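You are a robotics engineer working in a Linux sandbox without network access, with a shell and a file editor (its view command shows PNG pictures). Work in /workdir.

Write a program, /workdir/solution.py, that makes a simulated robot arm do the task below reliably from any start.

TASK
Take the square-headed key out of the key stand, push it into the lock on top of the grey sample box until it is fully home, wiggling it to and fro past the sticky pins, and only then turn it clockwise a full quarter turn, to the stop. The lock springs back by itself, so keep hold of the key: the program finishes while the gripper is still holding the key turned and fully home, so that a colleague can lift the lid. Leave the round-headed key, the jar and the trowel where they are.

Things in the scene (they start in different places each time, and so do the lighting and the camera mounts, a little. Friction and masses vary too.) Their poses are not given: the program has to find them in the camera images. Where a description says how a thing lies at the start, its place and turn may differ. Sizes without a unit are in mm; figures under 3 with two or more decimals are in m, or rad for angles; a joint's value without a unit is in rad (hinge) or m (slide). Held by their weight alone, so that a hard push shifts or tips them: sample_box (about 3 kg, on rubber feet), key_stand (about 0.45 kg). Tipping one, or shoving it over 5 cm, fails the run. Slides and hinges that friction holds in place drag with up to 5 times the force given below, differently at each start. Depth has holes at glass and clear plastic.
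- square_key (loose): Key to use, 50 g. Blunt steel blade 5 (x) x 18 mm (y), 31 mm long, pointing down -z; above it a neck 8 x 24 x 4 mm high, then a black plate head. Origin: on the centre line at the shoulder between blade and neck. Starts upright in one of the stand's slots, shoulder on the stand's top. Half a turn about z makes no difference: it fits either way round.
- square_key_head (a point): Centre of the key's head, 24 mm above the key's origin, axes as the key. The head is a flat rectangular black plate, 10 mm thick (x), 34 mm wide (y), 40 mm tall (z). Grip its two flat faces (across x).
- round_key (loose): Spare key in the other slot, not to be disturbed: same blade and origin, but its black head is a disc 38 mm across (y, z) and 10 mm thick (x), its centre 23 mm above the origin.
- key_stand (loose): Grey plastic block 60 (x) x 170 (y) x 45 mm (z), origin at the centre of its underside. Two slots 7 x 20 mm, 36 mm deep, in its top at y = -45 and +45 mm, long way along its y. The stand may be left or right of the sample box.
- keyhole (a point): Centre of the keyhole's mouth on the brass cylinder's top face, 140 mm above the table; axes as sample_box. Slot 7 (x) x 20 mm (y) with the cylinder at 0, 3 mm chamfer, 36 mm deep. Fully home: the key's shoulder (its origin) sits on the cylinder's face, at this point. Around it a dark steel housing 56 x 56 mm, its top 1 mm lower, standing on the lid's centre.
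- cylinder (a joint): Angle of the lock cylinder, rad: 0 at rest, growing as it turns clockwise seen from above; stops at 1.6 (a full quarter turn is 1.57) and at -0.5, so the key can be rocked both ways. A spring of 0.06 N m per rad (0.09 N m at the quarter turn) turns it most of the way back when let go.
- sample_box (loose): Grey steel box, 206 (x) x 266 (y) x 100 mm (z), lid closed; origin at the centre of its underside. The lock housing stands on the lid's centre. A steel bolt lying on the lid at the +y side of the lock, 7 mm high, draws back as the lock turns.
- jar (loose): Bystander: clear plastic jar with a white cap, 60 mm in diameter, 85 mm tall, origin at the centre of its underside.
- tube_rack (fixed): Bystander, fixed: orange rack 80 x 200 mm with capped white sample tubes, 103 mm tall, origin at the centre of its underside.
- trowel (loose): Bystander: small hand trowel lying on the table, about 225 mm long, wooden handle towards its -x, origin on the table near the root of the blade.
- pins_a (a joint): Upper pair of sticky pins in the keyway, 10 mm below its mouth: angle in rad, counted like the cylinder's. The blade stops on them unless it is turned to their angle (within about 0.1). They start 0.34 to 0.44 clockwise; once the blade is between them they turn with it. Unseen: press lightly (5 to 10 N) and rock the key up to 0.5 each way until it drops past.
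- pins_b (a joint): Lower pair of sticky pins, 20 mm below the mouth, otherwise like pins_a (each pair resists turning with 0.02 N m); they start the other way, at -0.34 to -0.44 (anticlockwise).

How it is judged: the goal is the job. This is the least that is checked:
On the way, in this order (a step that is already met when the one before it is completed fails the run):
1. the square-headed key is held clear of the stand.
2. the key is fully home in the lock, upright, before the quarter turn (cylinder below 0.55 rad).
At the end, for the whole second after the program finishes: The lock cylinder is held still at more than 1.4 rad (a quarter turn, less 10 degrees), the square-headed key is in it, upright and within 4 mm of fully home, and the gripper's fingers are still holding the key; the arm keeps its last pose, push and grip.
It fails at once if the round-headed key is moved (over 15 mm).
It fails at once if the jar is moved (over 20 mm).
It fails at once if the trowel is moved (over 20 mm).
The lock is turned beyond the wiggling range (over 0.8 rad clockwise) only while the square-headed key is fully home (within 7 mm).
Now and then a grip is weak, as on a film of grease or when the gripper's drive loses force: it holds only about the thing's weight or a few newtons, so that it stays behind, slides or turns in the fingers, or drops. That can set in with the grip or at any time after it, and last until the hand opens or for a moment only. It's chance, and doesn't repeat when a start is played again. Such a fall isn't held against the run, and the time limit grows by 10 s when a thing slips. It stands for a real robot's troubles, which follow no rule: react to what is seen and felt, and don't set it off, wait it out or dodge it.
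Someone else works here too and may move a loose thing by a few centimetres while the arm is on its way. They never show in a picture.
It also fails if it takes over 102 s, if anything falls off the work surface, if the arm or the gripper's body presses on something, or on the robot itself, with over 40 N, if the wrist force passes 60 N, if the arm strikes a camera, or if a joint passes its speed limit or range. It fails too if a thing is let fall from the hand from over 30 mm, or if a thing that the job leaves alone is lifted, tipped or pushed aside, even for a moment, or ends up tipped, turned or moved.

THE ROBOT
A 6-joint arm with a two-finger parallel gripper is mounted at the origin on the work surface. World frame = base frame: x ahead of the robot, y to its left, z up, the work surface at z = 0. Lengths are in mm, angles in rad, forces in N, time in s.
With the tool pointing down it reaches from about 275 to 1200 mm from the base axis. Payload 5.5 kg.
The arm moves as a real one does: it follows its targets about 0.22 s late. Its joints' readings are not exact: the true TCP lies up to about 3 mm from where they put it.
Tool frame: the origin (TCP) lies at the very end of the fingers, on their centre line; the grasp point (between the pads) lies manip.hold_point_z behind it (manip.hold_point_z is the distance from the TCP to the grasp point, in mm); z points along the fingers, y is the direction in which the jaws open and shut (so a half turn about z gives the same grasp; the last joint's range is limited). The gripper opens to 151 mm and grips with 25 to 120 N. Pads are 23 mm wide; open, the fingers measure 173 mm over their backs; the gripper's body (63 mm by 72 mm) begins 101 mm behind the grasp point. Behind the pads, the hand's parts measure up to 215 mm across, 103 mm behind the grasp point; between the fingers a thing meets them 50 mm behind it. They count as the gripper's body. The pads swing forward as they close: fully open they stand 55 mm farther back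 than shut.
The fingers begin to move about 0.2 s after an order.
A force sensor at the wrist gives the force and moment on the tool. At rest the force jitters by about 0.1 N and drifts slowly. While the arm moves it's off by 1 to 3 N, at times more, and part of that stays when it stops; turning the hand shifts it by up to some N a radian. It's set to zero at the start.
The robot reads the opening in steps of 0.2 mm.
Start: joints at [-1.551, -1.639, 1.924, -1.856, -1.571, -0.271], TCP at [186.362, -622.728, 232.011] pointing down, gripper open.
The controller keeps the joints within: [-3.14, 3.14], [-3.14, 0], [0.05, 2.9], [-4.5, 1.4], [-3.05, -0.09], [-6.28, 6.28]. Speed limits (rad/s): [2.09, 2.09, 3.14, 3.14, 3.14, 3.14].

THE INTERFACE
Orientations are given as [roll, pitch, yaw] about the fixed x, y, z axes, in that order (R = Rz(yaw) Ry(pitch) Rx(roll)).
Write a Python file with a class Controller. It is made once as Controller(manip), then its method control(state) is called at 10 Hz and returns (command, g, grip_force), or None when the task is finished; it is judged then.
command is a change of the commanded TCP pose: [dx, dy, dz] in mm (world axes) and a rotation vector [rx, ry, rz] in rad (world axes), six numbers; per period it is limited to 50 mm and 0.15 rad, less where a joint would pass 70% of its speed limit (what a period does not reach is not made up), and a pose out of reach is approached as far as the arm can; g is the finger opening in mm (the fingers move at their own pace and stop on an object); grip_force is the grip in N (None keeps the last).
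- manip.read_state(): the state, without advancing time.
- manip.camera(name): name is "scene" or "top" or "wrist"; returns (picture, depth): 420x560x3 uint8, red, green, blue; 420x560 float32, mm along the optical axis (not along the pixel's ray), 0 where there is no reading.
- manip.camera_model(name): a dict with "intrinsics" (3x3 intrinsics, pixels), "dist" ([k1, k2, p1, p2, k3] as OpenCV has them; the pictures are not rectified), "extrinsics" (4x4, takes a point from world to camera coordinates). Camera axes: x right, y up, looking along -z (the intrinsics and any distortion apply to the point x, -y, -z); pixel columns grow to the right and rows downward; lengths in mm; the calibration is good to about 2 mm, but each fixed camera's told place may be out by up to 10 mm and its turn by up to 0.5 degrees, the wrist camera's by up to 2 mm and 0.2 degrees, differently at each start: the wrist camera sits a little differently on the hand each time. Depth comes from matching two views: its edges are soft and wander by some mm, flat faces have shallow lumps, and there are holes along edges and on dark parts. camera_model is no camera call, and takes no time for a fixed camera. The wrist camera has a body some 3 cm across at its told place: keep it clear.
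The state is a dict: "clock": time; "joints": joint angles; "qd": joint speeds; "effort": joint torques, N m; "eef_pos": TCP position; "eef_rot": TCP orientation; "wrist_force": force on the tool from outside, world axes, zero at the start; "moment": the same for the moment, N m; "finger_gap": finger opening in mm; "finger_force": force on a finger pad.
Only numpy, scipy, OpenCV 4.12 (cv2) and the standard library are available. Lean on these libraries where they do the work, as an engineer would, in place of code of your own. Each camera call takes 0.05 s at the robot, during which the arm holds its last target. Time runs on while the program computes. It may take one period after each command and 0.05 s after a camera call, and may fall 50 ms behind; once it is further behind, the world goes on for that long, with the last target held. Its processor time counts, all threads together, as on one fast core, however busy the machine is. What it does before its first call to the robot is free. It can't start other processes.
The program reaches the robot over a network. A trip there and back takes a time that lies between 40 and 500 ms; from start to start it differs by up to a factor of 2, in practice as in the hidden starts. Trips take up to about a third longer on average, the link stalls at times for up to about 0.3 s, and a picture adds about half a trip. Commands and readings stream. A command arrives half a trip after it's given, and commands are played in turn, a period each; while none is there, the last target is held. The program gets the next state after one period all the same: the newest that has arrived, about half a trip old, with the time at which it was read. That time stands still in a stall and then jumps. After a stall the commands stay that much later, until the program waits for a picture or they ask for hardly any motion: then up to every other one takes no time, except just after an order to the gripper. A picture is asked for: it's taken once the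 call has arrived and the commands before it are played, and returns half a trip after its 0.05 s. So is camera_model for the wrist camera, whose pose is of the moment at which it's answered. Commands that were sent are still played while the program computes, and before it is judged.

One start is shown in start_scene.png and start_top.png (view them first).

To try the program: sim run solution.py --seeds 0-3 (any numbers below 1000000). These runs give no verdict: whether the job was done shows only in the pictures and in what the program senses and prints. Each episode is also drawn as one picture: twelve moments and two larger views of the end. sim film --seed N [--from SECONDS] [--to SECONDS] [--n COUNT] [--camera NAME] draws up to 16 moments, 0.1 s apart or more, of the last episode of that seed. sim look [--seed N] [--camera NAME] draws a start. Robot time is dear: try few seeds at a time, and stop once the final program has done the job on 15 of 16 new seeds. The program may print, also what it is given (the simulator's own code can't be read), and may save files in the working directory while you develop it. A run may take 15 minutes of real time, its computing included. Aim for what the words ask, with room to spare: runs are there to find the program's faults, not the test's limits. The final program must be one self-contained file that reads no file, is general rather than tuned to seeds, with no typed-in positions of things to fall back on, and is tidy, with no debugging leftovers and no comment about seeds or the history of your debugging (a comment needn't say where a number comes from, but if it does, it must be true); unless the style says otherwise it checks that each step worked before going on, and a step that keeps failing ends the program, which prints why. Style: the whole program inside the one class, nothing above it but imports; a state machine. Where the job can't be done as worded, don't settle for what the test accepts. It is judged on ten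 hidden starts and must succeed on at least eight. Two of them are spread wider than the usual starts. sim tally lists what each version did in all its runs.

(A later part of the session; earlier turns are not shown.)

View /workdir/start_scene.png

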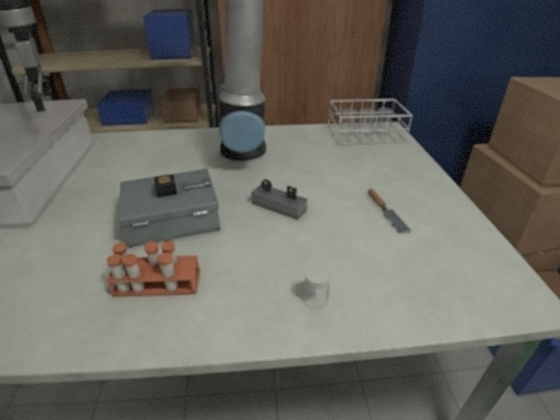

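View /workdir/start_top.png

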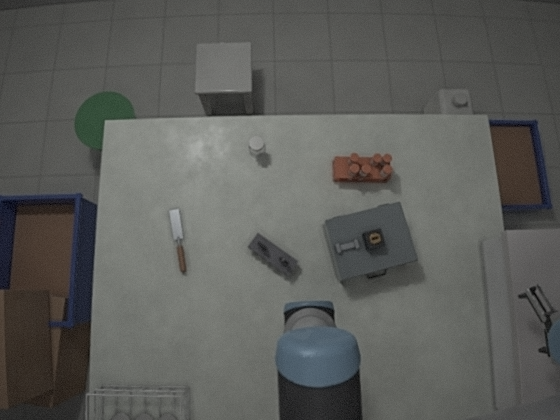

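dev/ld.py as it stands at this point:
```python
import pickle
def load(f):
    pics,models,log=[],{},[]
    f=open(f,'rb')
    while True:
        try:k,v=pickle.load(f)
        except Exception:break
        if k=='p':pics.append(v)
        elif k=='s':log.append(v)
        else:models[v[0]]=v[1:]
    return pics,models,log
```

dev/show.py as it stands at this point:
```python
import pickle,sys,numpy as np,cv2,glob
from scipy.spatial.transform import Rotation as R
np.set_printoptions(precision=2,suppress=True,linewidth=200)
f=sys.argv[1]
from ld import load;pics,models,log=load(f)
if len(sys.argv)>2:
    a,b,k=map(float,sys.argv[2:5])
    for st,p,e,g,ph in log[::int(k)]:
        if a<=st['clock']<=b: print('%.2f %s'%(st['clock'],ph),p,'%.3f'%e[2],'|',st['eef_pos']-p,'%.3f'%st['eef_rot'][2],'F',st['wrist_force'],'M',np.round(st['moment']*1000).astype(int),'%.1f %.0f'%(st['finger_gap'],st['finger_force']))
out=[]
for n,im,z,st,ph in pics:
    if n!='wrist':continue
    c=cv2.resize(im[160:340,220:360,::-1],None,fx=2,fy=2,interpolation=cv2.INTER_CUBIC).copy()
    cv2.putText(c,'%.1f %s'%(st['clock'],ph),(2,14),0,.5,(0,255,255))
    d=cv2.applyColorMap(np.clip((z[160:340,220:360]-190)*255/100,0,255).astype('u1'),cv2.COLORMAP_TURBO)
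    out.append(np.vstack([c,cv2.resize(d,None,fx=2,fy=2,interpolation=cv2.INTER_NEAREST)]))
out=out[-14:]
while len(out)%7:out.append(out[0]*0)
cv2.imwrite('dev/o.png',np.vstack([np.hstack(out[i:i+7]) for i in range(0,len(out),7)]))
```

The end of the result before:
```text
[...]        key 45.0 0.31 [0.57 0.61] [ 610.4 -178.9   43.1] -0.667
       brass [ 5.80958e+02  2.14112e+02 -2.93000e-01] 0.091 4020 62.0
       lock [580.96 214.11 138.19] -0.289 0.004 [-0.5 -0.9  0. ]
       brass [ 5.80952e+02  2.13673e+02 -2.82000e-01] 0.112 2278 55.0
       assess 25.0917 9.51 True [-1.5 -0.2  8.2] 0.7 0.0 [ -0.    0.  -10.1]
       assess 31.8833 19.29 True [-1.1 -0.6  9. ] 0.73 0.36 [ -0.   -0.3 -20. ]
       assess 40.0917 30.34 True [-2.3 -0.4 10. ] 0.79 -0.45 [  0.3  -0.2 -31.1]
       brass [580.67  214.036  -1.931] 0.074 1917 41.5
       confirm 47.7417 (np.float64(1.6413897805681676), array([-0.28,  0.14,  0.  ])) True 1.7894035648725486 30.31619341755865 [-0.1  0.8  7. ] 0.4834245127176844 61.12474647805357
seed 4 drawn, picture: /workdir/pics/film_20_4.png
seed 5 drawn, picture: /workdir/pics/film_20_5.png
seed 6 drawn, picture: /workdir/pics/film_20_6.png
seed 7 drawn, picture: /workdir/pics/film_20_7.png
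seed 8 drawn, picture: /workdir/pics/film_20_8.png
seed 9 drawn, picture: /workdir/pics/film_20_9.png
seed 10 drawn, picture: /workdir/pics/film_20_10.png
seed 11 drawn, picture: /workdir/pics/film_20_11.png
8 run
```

```bash
cd /workdir; cat > dev/g.py <<'E'
from ld import load
import numpy as np
np.set_printoptions(precision=1,suppress=True)
for f,t in(('25871_cda8',16.4),('25871_35a4',14.2),('26222_61e2',23.9),('26225_77a2',19.9)):
    pics,m,log=load('dev/r_%s.pkl'%f)
    print(f,[round(p[3]['clock'],1) for p in pics])
    for st,p,e,g,ph in log:
        if t-1.3<st['clock']<t+.5:print('  %.2f'%st['clock'],st['eef_pos'],st['wrist_force'],ph)
E
python3 dev/g.py; python3 dev/show.py dev/r_26181_1071.pkl 8.5 24 2;python3 dev/show.py dev/r_26225_77a2.pkl 20 24 1
```

View /workdir/pics/film_20_9.png

```text
25871_cda8 [0.3, 5.3, 7.2, 11.9, 15.2, 17.3, 19.3, 21.4, 44.5, 49.9]
  15.37 [564.9 166.6 214.9] [-0.  -0.1 -0.6] find_lock
  15.48 [564.9 166.6 214.9] [-0.1 -0.2 -0.6] find_lock
  15.57 [564.9 166.6 214.9] [-0.1 -0.1 -0.7] find_lock
  15.68 [564.8 166.3 214.8] [ 0.2  0.2 -0.6] find_lock
  15.78 [564.2 165.6 213.9] [ 0.2  0.2 -0.3] find_lock
  15.88 [562.6 163.4 211.7] [ 0.3  0.3 -0.1] find_lock
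  15.98 [560.2 160.2 208.3] [ 0.3 -0.3 -0.4] find_lock
  16.08 [557.1 156.2 203.9] [-0.1  0.3 -0.4] find_lock
  16.18 [553.8 151.9 199.3] [-0.3 -0.  -0.8] find_lock
  16.26 [551.5 148.9 196.1] [-0.2 -0.2 -1. ] find_lock
  16.38 [548.4 145.  191.9] [-0.2 -0.6 -0.6] find_lock
  16.48 [547.1 143.4 190. ] [-0.  -0.5 -1. ] find_lock
  16.57 [546.4 142.5 189.1] [-0.  -0.4 -0.6] find_lock
  16.68 [546.1 142.  188.6] [-0.2 -0.2 -0.6] find_lock
  16.77 [546.  141.8 188.4] [-0.1 -0.2 -0.7] find_lock
25871_35a4 [0.3, 6.0, 7.9, 12.4, 15.8, 17.4, 19.4, 42.5, 47.8]
  12.95 [505.9  50.2 103.8] [ 0.6  0.2 -1.8] find_lock
  13.05 [506.   50.2 115.8] [ 0.2 -0.3 -1.8] find_lock
  13.15 [506.4  50.1 134.2] [ 0.7 -0.3 -1.6] find_lock
  13.23 [506.8  50.  152.5] [-0.7 -0.8 -0.9] find_lock
  13.34 [507.1  49.9 176.4] [-0.4 -0.5  1.5] find_lock
  13.43 [507.1  49.9 193. ] [ 0.3 -0.5  0.9] find_lock
  13.55 [506.8  49.2 206.1] [-0.5  0.1 -0.2] find_lock
  13.63 [506.2  46.5 210.6] [ 0.   0.6 -0.1] find_lock
  13.74 [505.2  37.8 213.3] [-0.2  0.1  0.1] find_lock
  13.83 [504.1  25.6 214.2] [ 0.6  0.8 -0.3] find_lock
  13.95 [502.2   3.  214.7] [-0.3  0.9 -0.4] find_lock
  14.05 [500.1 -22.2 214.9] [-1.8  1.6  0.3] find_lock
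  14.15 [497.6 -51.4 215. ] [-1.3  0.1 -0. ] find_lock
  14.24 [495.1 -80.5 215. ] [-0.5 -0.1 -1.6] find_lock
  14.35 [ 491.8 -116.   215. ] [ 0.6  0.1 -0.9] find_lock
  14.43 [ 489.2 -143.   215.1] [ 0.4  0.9 -0.6] find_lock
  14.55 [ 485.5 -178.3  215.1] [-0.1 -0.6 -0.5] find_lock
  14.62 [ 483.3 -198.4  215.1] [ 0.3 -1.1 -0.4] find_lock
26222_61e2 [0.5, 6.2, 8.6, 15.9, 20.8, 23.0, 30.3, 40.5, 42.8, 50.0, 58.1, 67.1, 75.0]
  23.19 [395.1 319.8 188.3] [ 0.   0.2 -0.4] find_lock
  23.29 [395.2 319.8 188.3] [-0.   0.4 -0.5] push
  23.35 [395.1 319.9 188.3] [ 0.   0.3 -0.5] push
  23.48 [395.2 319.8 188.3] [ 0.1  0.4 -0.4] push
  23.56 [395.2 319.8 188.2] [-0.   0.3 -0.2] push
  23.69 [395.3 319.8 187.3] [-0.1  0.3 -0.3] push
  23.78 [395.4 319.7 186.3] [ 0.3  0.3 -0.5] push
  23.88 [395.4 319.6 185.7] [-0.   0.2 -0.4] push
  23.98 [395.4 319.6 185.6] [-0.1  0.2 -0.2] push
  24.09 [395.5 319.6 185.5] [-0.   0.1 -0.3] push
  24.16 [395.5 319.6 185.4] [-0.   0.  -0.3] push
  24.23 [395.5 319.6 185.3] [-0.1  0.1 -0.4] push
  24.39 [395.5 319.6 184.8] [-0.2  0.2 -0.3] push
26225_77a2 [0.4, 6.3, 8.4, 13.5, 17.0, 19.3, 24.6, 34.5, 37.0, 44.8, 52.0, 62.1, 69.9]
  18.71 [ 455.3 -214.   190.1] [ 0.  -0.1 -0.7] find_lock
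  19.47 [ 455.3 -214.2  190. ] [ 0.   0.  -0.6] find_lock
  19.57 [ 455.3 -214.2  190. ] [-0.1 -0.1 -0.7] push
  19.68 [ 455.3 -214.2  190. ] [-0.   0.  -0.6] push
  19.77 [ 455.3 -214.2  190. ] [-0.  -0.1 -0.5] push
  19.88 [ 455.4 -214.3  189.5] [-0.1 -0.  -0.4] push
  19.98 [ 455.4 -214.4  188.5] [-0.2  0.1 -0.5] push
  20.07 [ 455.4 -214.4  187.6] [-0.  -0.1 -0.9] push
  20.18 [ 455.4 -214.5  187.3] [ 0.  -0.  -0.7] push
  20.25 [ 455.5 -214.5  187.2] [-0.2 -0.2 -0.7] push
  20.34 [ 455.5 -214.5  187.1] [-0.1  0.  -0.7] push
8.56 grasp [ 636.08 -158.81   51.64] -1.578 | [ 0.31 -0.09 30.72] -1.580 F [-0.55  0.07  0.06] M [ 1 15  1] 28.0 0
8.76 grasp [ 636.08 -158.81   51.64] -1.578 | [ 0.15 -0.05 15.75] -1.579 F [ 0.24  0.53 -0.39] M [19  2  2] 28.0 0
8.96 grasp [ 636.08 -158.81   51.64] -1.578 | [-0.05  0.03  4.54] -1.578 F [ 0.56  0.31 -0.23] M [14 21 -3] 28.0 0
9.15 grasp [ 636.08 -158.81   51.64] -1.578 | [-0.05  0.02  0.91] -1.578 F [0.15 0.29 0.31] M [ 6  2 -1] 28.0 0
9.36 grasp [ 636.08 -158.81   51.64] -1.578 | [-0.02  0.    0.16] -1.578 F [0.14 0.13 0.27] M [-3 10 -6] 28.0 0
9.55 grasp [ 636.08 -158.81   51.64] -1.578 | [-0.01 -0.    0.02] -1.578 F [0.1  0.14 0.28] M [ 7 14 -8] 28.0 0
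9.76 grasp [ 636.08 -158.81   51.64] -1.578 | [ 0.01 -0.02  0.02] -1.578 F [0.04 0.07 0.13] M [ 16   8 -17] 28.0 0
9.94 grasp [ 636.08 -158.81   51.64] -1.578 | [ 0.37 -0.19  0.39] -1.578 F [-0.16  0.45  4.13] M [144 136   6] 7.9 59
10.16 grasp [ 636.08 -158.81   51.64] -1.578 | [ 0.36 -0.18  0.39] -1.578 F [0.09 0.54 4.39] M [110  14   6] 7.9 59
10.36 lift [ 636.08 -158.81   53.2 ] -1.578 | [ 0.35 -0.17 -1.18] -1.578 F [0.13 0.43 4.31] M [86 11  2] 7.9 59
10.56 lift [ 636.08 -158.81   64.29] -1.578 | [  0.35  -0.18 -12.27] -1.578 F [0.16 0.43 4.33] M [107  24   5] 7.9 59
10.77 lift [ 636.08 -158.81   79.98] -1.578 | [  0.02  -0.02 -28.24] -1.578 F [ 0.13  0.05 -0.49] M [11 -3  0] 9.8 7
10.96 lift [ 636.08 -158.81   91.08] -1.578 | [ -0.14   0.06 -36.89] -1.578 F [ 0.36  0.15 -0.88] M [17 26  4] 9.8 7
11.16 lift [ 636.08 -158.81   92.64] -1.578 | [ -0.1    0.03 -28.67] -1.578 F [ 0.01  0.01 -0.56] M [ 15  11 -12] 9.8 7
11.36 lift [ 636.08 -158.81   92.64] -1.578 | [  0.04  -0.03 -14.75] -1.578 F [-0.45  0.22 -0.57] M [ 9 15 -4] 9.8 7
11.57 lift [ 636.08 -158.81   92.64] -1.578 | [ 0.09 -0.05 -4.03] -1.578 F [-0.06  0.1  -0.51] M [  8  30 -11] 9.8 7
11.76 lift [ 636.08 -158.81   92.64] -1.578 | [ 0.01 -0.   -0.84] -1.578 F [ 0.19  0.31 -0.61] M [17 10  7] 9.8 7
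12.43 put_back [ 636.08 -158.81   88.42] -1.578 | [-0.05  0.02  4.18] -1.578 F [ 0.17  0.16 -0.6 ] M [  9   2 -16] 9.8 7
12.64 put_back [ 636.08 -158.81   84.2 ] -1.578 | [-0.04  0.03  8.39] -1.578 F [ 0.13  0.2  -0.65] M [6 5 0] 9.8 7
12.84 put_back [ 636.08 -158.81   89.34] -1.578 | [-0.02  0.    2.8 ] -1.578 F [ 0.21  0.15 -0.34] M [ 0 22  6] 9.8 7
13.03 put_back [ 636.08 -158.81   88.14] -1.578 | [-0.   -0.    0.62] -1.578 F [ 0.21  0.27 -0.34] M [-1 20 14] 9.8 7
13.20 put_back [ 636.08 -158.81   86.94] -1.578 | [-0.19  0.09 -0.48] -1.578 F [ 0.12  0.37 -0.97] M [11 32 10] 9.8 7
13.40 put_back [ 636.08 -158.81   85.74] -1.578 | [ 0.02 -0.02  2.8 ] -1.578 F [ 0.02  0.21 -0.32] M [ 8 20 -1] 9.8 7
13.63 put_back [ 636.08 -158.81   85.31] -1.578 | [-0.05  0.02  2.8 ] -1.578 F [ 0.02  0.38 -0.45] M [28 20 -1] 9.8 7
13.81 put_back [ 636.08 -158.81   84.4 ] -1.578 | [-0.04  0.02  2.8 ] -1.578 F [ 0.12  0.09 -0.66] M [ 8 17 -3] 9.8 7
14.03 put_back [ 636.08 -158.81   83.26] -1.578 | [-0.06  0.04  2.8 ] -1.578 F [-0.01  0.19 -0.44] M [20 24 -5] 9.8 7
14.22 put_back [ 636.08 -158.81   82.52] -1.578 | [-0.06  0.02  2.8 ] -1.578 F [ 0.17  0.17 -0.5 ] M [10 13 -3] 9.8 7
14.43 put_back [ 636.08 -158.81   81.6 ] -1.578 | [-0.05  0.02  2.8 ] -1.578 F [ 0.16  0.08 -0.39] M [19 10  4] 9.8 7
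14.64 put_back [ 636.08 -158.81   80.63] -1.578 | [-0.06  0.02  2.76] -1.578 F [ 0.08  0.3  -0.42] M [23 16  0] 9.8 7
14.83 put_back [ 636.08 -158.81   79.78] -1.578 | [-0.04  0.01  2.8 ] -1.578 F [ 0.05  0.08 -0.31] M [  8  12 -11] 9.8 7
15.05 put_back [ 636.08 -158.81   78.84] -1.578 | [-0.04  0.02  2.8 ] -1.578 F [ 0.13 -0.12 -0.52] M [-2 14 -2] 9.8 7
15.22 put_back [ 636.08 -158.81   78.01] -1.578 | [-0.05  0.02  2.8 ] -1.578 F [ 0.06  0.05 -0.53] M [-5  8  2] 9.8 7
15.44 put_back [ 636.08 -158.81   77.07] -1.578 | [-0.04  0.03  2.8 ] -1.578 F [-0.01  0.21 -0.24] M [ 15  10 -16] 9.8 7
15.64 put_back [ 636.08 -158.81   76.21] -1.578 | [-0.06  0.02  2.71] -1.578 F [ 0.13  0.14 -0.27] M [19 35 -6] 9.8 7
15.85 put_back [ 636.08 -158.81   75.19] -1.578 | [-0.05  0.02  2.8 ] -1.578 F [-0.03  0.07 -0.23] M [20 17 -6] 9.8 7
15.98 put_back [ 636.08 -158.81   74.6 ] -1.578 | [-0.05  0.03  2.8 ] -1.578 F [-0.05  0.08 -0.51] M [11 13  0] 9.8 7
16.24 put_back [ 636.08 -158.81   73.49] -1.578 | [-0.05  0.02  2.8 ] -1.578 F [-0.29  0.18 -0.42] M [-3 18 -3] 9.8 7
16.44 put_back [ 636.08 -158.81   72.52] -1.578 | [-0.05  0.03  2.78] -1.578 F [-0.11  0.09 -0.4 ] M [ 2 24 -2] 9.8 7
16.65 put_back [ 636.08 -158.81   71.69] -1.578 | [-0.04  0.01  2.8 ] -1.578 F [ 0.21  0.18 -0.52] M [  4  10 -22] 9.8 7
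16.84 put_back [ 636.08 -158.81   70.78] -1.578 | [-0.06  0.01  2.8 ] -1.578 F [-0.15  0.15 -0.44] M [ 5 15  4] 9.8 7
17.02 put_back [ 636.08 -158.81   70.7 ] -1.578 | [-0.05  0.02  2.04] -1.578 F [ 0.14  0.08 -0.46] M [-2 25  3] 9.8 7
17.22 put_back [ 636.08 -158.81   70.7 ] -1.578 | [-0.05  0.    1.15] -1.578 F [-0.04  0.08 -0.26] M [ 5 29 -1] 9.8 7
17.43 put_back [ 636.08 -158.81   70.38] -1.578 | [-0.07  0.03  0.6 ] -1.578 F [-0.02  0.12 -0.54] M [1 1 4] 9.8 7
17.63 put_back [ 636.08 -158.81   70.11] -1.578 | [-0.06  0.03  0.6 ] -1.578 F [ 0.17  0.14 -0.42] M [27 -1  2] 9.8 7
17.83 put_back [ 636.08 -158.81   70.05] -1.578 | [-0.05  0.02  0.6 ] -1.578 F [ 0.17  0.21 -0.33] M [21 28 16] 9.8 7
18.03 put_back [ 636.08 -158.81   69.79] -1.578 | [-0.05  0.02  0.6 ] -1.578 F [ 0.14  0.26 -0.39] M [12 17 -2] 9.8 7
18.24 put_back [ 636.08 -158.81   69.54] -1.578 | [-0.04  0.03  0.6 ] -1.578 F [ 0.17  0.07 -0.43] M [-4  7 -5] 9.8 7
18.43 put_back [ 636.08 -158.81   69.41] -1.578 | [-0.05  0.02  0.6 ] -1.578 F [ 0.21  0.15 -0.41] M [31  8  0] 9.8 7
18.64 put_back [ 636.08 -158.81   69.16] -1.578 | [-0.05  0.02  0.6 ] -1.578 F [ 0.17  0.05 -0.48] M [6 6 3] 9.8 7
18.83 put_back [ 636.08 -158.81   68.93] -1.578 | [-0.06  0.01  0.6 ] -1.578 F [ 0.09  0.08 -0.37] M [ 5 13  4] 9.8 7
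19.04 put_back [ 636.08 -158.81   68.76] -1.578 | [-0.06  0.02  0.6 ] -1.578 F [ 0.05  0.07 -0.28] M [18 24 -9] 9.8 7
19.24 put_back [ 636.08 -158.81   68.55] -1.578 | [-0.04  0.02  0.6 ] -1.578 F [ 0.04  0.11 -0.51] M [11  9 -8] 9.8 7
19.43 put_back [ 636.08 -158.81   68.33] -1.578 | [-0.05  0.02  0.6 ] -1.578 F [-0.06  0.12 -0.42] M [ 5 14 -5] 9.8 7
19.64 put_back [ 636.08 -158.81   68.12] -1.578 | [-0.06  0.02  0.6 ] -1.578 F [ 0.1   0.2  -0.53] M [10 13 -9] 9.8 7
19.84 put_back [ 636.08 -158.81   67.93] -1.578 | [-0.05  0.02  0.6 ] -1.578 F [ 0.05  0.18 -0.41] M [22  3  7] 9.8 7
20.04 put_back [ 636.08 -158.81   67.72] -1.578 | [-0.05  0.02  0.6 ] -1.578 F [ 0.16  0.18 -0.52] M [ 16  16 -23] 9.8 7
20.25 put_back [ 636.08 -158.81   67.49] -1.578 | [-0.06  0.02  0.6 ] -1.578 F [-0.01  0.23 -0.35] M [18 17  3] 9.8 7
20.45 put_back [ 636.08 -158.81   67.31] -1.578 | [-0.05  0.01  0.6 ] -1.578 F [ 0.1   0.31 -0.33] M [26  2  5] 9.8 7
20.65 put_back [ 636.08 -158.81   67.09] -1.578 | [-0.05  0.02  0.6 ] -1.578 F [ 0.05  0.25 -0.39] M [18 18 15] 9.8 7
21.33 put_back [ 636.08 -158.81   67.09] -1.578 | [-0.05  0.02 -0.01] -1.578 F [-0.21  0.19 -0.38] M [17 26 -3] 9.8 7
21.55 put_back [ 636.08 -158.81   67.09] -1.578 | [-0.07  0.02 -0.05] -1.578 F [-0.05  0.21 -0.36] M [ 11  26 -11] 9.8 7
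21.74 put_back [ 636.08 -158.81   67.09] -1.578 | [-0.05  0.02 -0.04] -1.578 F [-0.22  0.33  0.25] M [ 5 41  9] 12.3 0
21.93 grasp [ 636.08 -158.81   88.5 ] -1.578 | [ -0.01  -0.01 -21.41] -1.578 F [-0.12  0.19  0.3 ] M [15  7  8] 28.0 0
22.15 grasp [ 636.08 -158.81   95.64] -1.578 | [ -0.01  -0.   -28.55] -1.578 F [-0.06  0.24  0.27] M [ 5 22 -3] 28.0 0
22.32 grasp [ 636.08 -158.81   95.64] -1.578 | [ -0.18   0.09 -26.01] -1.578 F [ 0.18  0.16 -1.15] M [30 28  2] 28.0 0
22.54 grasp [ 636.08 -158.81   95.64] -1.578 | [ 0.17 -0.09 -9.37] -1.578 F [0.36 0.52 0.36] M [ 3  4 -8] 28.0 0
22.73 grasp [ 636.08 -158.81   95.64] -1.578 | [ 0.16 -0.09 -1.91] -1.578 F [-0.05  0.08  0.47] M [15 10 -3] 28.0 0
22.96 grasp [ 636.09 -158.81   93.96] -1.578 | [ 0.03 -0.03  1.43] -1.578 F [ 0.26  0.05 -0.12] M [ 4 17 -4] 28.0 0
23.69 grasp [ 636.15 -158.8    82.06] -1.579 | [-0.06 -0.02 13.58] -1.578 F [ 0.    0.05 -0.05] M [14 16  6] 28.0 0
23.91 grasp [ 636.23 -158.79   65.23] -1.581 | [-0.13 -0.04 30.2 ] -1.578 F [0.18 0.11 0.13] M [21  2 -7] 28.0 0
20.07 push [ 455.5  -214.56  185.53] -1.421 | [-0.1   0.14  2.05] -1.421 F [-0.04 -0.05 -0.91] M [ 4 14 -7] 7.3 60
20.18 push [ 455.5  -214.56  184.93] -1.421 | [-0.07  0.08  2.34] -1.421 F [ 0.05 -0.02 -0.66] M [-7 17 -9] 7.3 60
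20.25 push [ 455.5  -214.56  184.4 ] -1.421 | [-0.05  0.05  2.8 ] -1.421 F [-0.19 -0.15 -0.66] M [10  5 -9] 7.3 60
20.34 push [ 455.5  -214.56  184.34] -1.421 | [-0.03  0.02  2.8 ] -1.421 F [-0.13  0.   -0.66] M [ 9  1 11] 7.3 60
20.47 push [ 455.5  -214.56  184.01] -1.421 | [-0.03  0.01  2.8 ] -1.421 F [-0.01 -0.11 -0.46] M [-8  6  3] 7.3 60
20.55 push [ 455.5  -214.56  183.65] -1.421 | [-0.03  0.01  2.8 ] -1.421 F [-0.29 -0.2  -0.55] M [18 13 -3] 7.3 60
20.66 push [ 455.5  -214.56  183.13] -1.421 | [-0.03  0.01  2.8 ] -1.421 F [ 0.01 -0.14 -0.5 ] M [ 4 14  5] 7.3 60
20.77 push [ 455.5  -214.56  182.55] -1.421 | [-0.03  0.01  2.8 ] -1.421 F [ 0.01 -0.21 -0.66] M [17  3  0] 7.3 60
20.86 push [ 455.5  -214.56  182.13] -1.421 | [-0.04  0.02  2.8 ] -1.421 F [-0.04 -0.03 -0.49] M [17 16  2] 7.3 60
20.86 push [ 455.5  -214.56  182.13] -1.421 | [-0.04  0.02  2.8 ] -1.421 F [-0.04 -0.03 -0.49] M [17 16  2] 7.3 60
21.04 push [ 455.5  -214.56  181.53] -1.421 | [-0.04  0.01  2.8 ] -1.421 F [-0.01 -0.29 -0.54] M [15  4  2] 7.3 60
21.17 push [ 455.5  -214.56  181.13] -1.421 | [-0.03  0.01  2.8 ] -1.421 F [-0.15 -0.07 -0.76] M [12 18  5] 7.3 60
21.27 push [ 455.5  -214.56  180.67] -1.421 | [-0.03  0.01  2.8 ] -1.421 F [-0.19 -0.09 -0.73] M [-9 10 -4] 7.3 60
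21.38 push [ 455.5  -214.56  180.34] -1.421 | [ 0.06 -0.09  2.8 ] -1.421 F [-0.84  0.45  4.23] M [345 307   7] 7.3 61
21.48 push [ 455.48 -214.54  182.44] -1.421 | [ 0.26 -0.27  0.6 ] -1.421 F [-1.26  1.17  7.94] M [528 476   6] 7.3 61
21.55 push [ 455.46 -214.52  182.4 ] -1.421 | [ 0.38 -0.39  0.59] -1.421 F [-1.51  1.53  9.86] M [656 599   5] 7.3 62
21.68 push [ 455.41 -214.46  182.32] -1.421 | [ 0.63 -0.62  0.58] -1.421 F [-2.35  2.5  15.28] M [1067  960   -1] 7.3 62
21.77 push [ 455.35 -214.4   182.24] -1.421 | [ 0.85 -0.84  0.55] -1.421 F [-3.    3.13 19.61] M [1365 1229    1] 7.3 63
21.88 push [ 455.29 -214.33  182.18] -1.421 | [ 1.09 -1.08  0.53] -1.421 F [-3.53  4.03 23.77] M [1713 1539    9] 7.3 64
21.96 push [ 455.23 -214.26  182.19] -1.421 | [ 1.25 -1.24  0.5 ] -1.421 F [-3.35  3.73 23.75] M [1611 1436   -7] 7.3 64
22.04 push [ 455.19 -214.21  182.36] -1.421 | [ 1.16 -1.16  0.48] -1.421 F [-2.02  2.27 16.42] M [1020  824   12] 7.3 63
22.17 push [ 455.19 -214.21  182.52] -1.421 | [ 0.9  -0.93  0.47] -1.421 F [-0.6   0.55 10.  ] M [269 191  15] 7.3 62
22.27 push [ 455.19 -214.21  182.56] -1.421 | [ 0.79 -0.82  0.47] -1.421 F [ 0.01 -0.05  8.27] M [-19 -69  -7] 7.3 61
22.35 push [ 455.19 -214.21  182.56] -1.421 | [ 0.74 -0.77  0.47] -1.421 F [ 0.29 -0.32  7.8 ] M [-118 -142  -10] 7.3 61
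22.47 push [ 455.19 -214.21  182.57] -1.421 | [ 0.69 -0.74  0.46] -1.421 F [ 0.41 -0.52  7.74] M [-226 -237    1] 7.3 61
22.57 push [ 455.19 -214.21  182.56] -1.421 | [ 0.63 -0.67  0.46] -1.421 F [ 0.75 -0.86  7.19] M [-341 -333    5] 7.3 61
22.65 push [ 455.2  -214.22  181.96] -1.421 | [ 0.56 -0.61  1.08] -1.421 F [ 0.8  -1.05  6.36] M [-422 -377   -5] 7.3 61
22.76 push [ 455.21 -214.22  181.36] -1.421 | [ 0.47 -0.52  1.72] -1.421 F [ 0.71 -1.1   5.65] M [-366 -325    2] 7.3 61
22.88 push [ 455.21 -214.22  180.76] -1.421 | [ 0.39 -0.44  2.33] -1.421 F [ 0.6  -1.06  5.04] M [-347 -277   -1] 7.3 61
22.96 push [ 455.21 -214.23  180.3 ] -1.421 | [ 0.36 -0.41  2.8 ] -1.421 F [ 0.62 -1.    4.61] M [-362 -307   -5] 7.3 61
23.05 push [ 455.21 -214.23  180.3 ] -1.421 | [ 0.35 -0.39  2.8 ] -1.421 F [ 0.53 -0.91  4.76] M [-338 -269    1] 7.3 61
23.18 push [ 455.21 -214.23  180.28] -1.421 | [ 0.36 -0.41  2.8 ] -1.421 F [ 0.12 -0.93  5.77] M [-291 -173   -3] 7.3 61
23.27 push [ 455.21 -214.23  182.52] -1.421 | [ 0.46 -0.5   0.47] -1.421 F [-0.41  0.    9.8 ] M [ 42 113  -2] 7.3 62
23.37 push [ 455.2  -214.22  182.41] -1.421 | [ 0.63 -0.66  0.46] -1.421 F [-1.12  1.07 14.72] M [494 495   6] 7.3 62
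23.47 push [ 455.14 -214.16  182.32] -1.421 | [ 0.88 -0.9   0.44] -1.421 F [-2.4   2.6  20.78] M [1115 1033   -7] 7.3 63
23.53 push [ 455.08 -214.09  182.26] -1.421 | [ 1.07 -1.07  0.42] -1.421 F [-2.96  3.46 24.73] M [1524 1396   -8] 7.3 64
23.67 push [ 455.02 -214.02  182.22] -1.421 | [ 1.31 -1.29  0.39] -1.421 F [-3.02  3.8  27.4 ] M [1635 1356    4] 7.3 65
23.77 push [ 454.97 -213.95  182.3 ] -1.421 | [ 1.38 -1.36  0.37] -1.421 F [-2.8   3.5  24.09] M [1548 1265   -7] 7.3 64
23.87 push [ 454.95 -213.92  182.51] -1.421 | [ 1.12 -1.13  0.36] -1.421 F [-1.33  1.35 14.55] M [689 534  11] 7.3 62
23.94 assess [ 454.95 -213.92  182.51] -1.421 | [ 0.96 -1.    0.45] -1.421 F [-0.32  0.22 10.39] M [182 110  -3] 7.3 62
```

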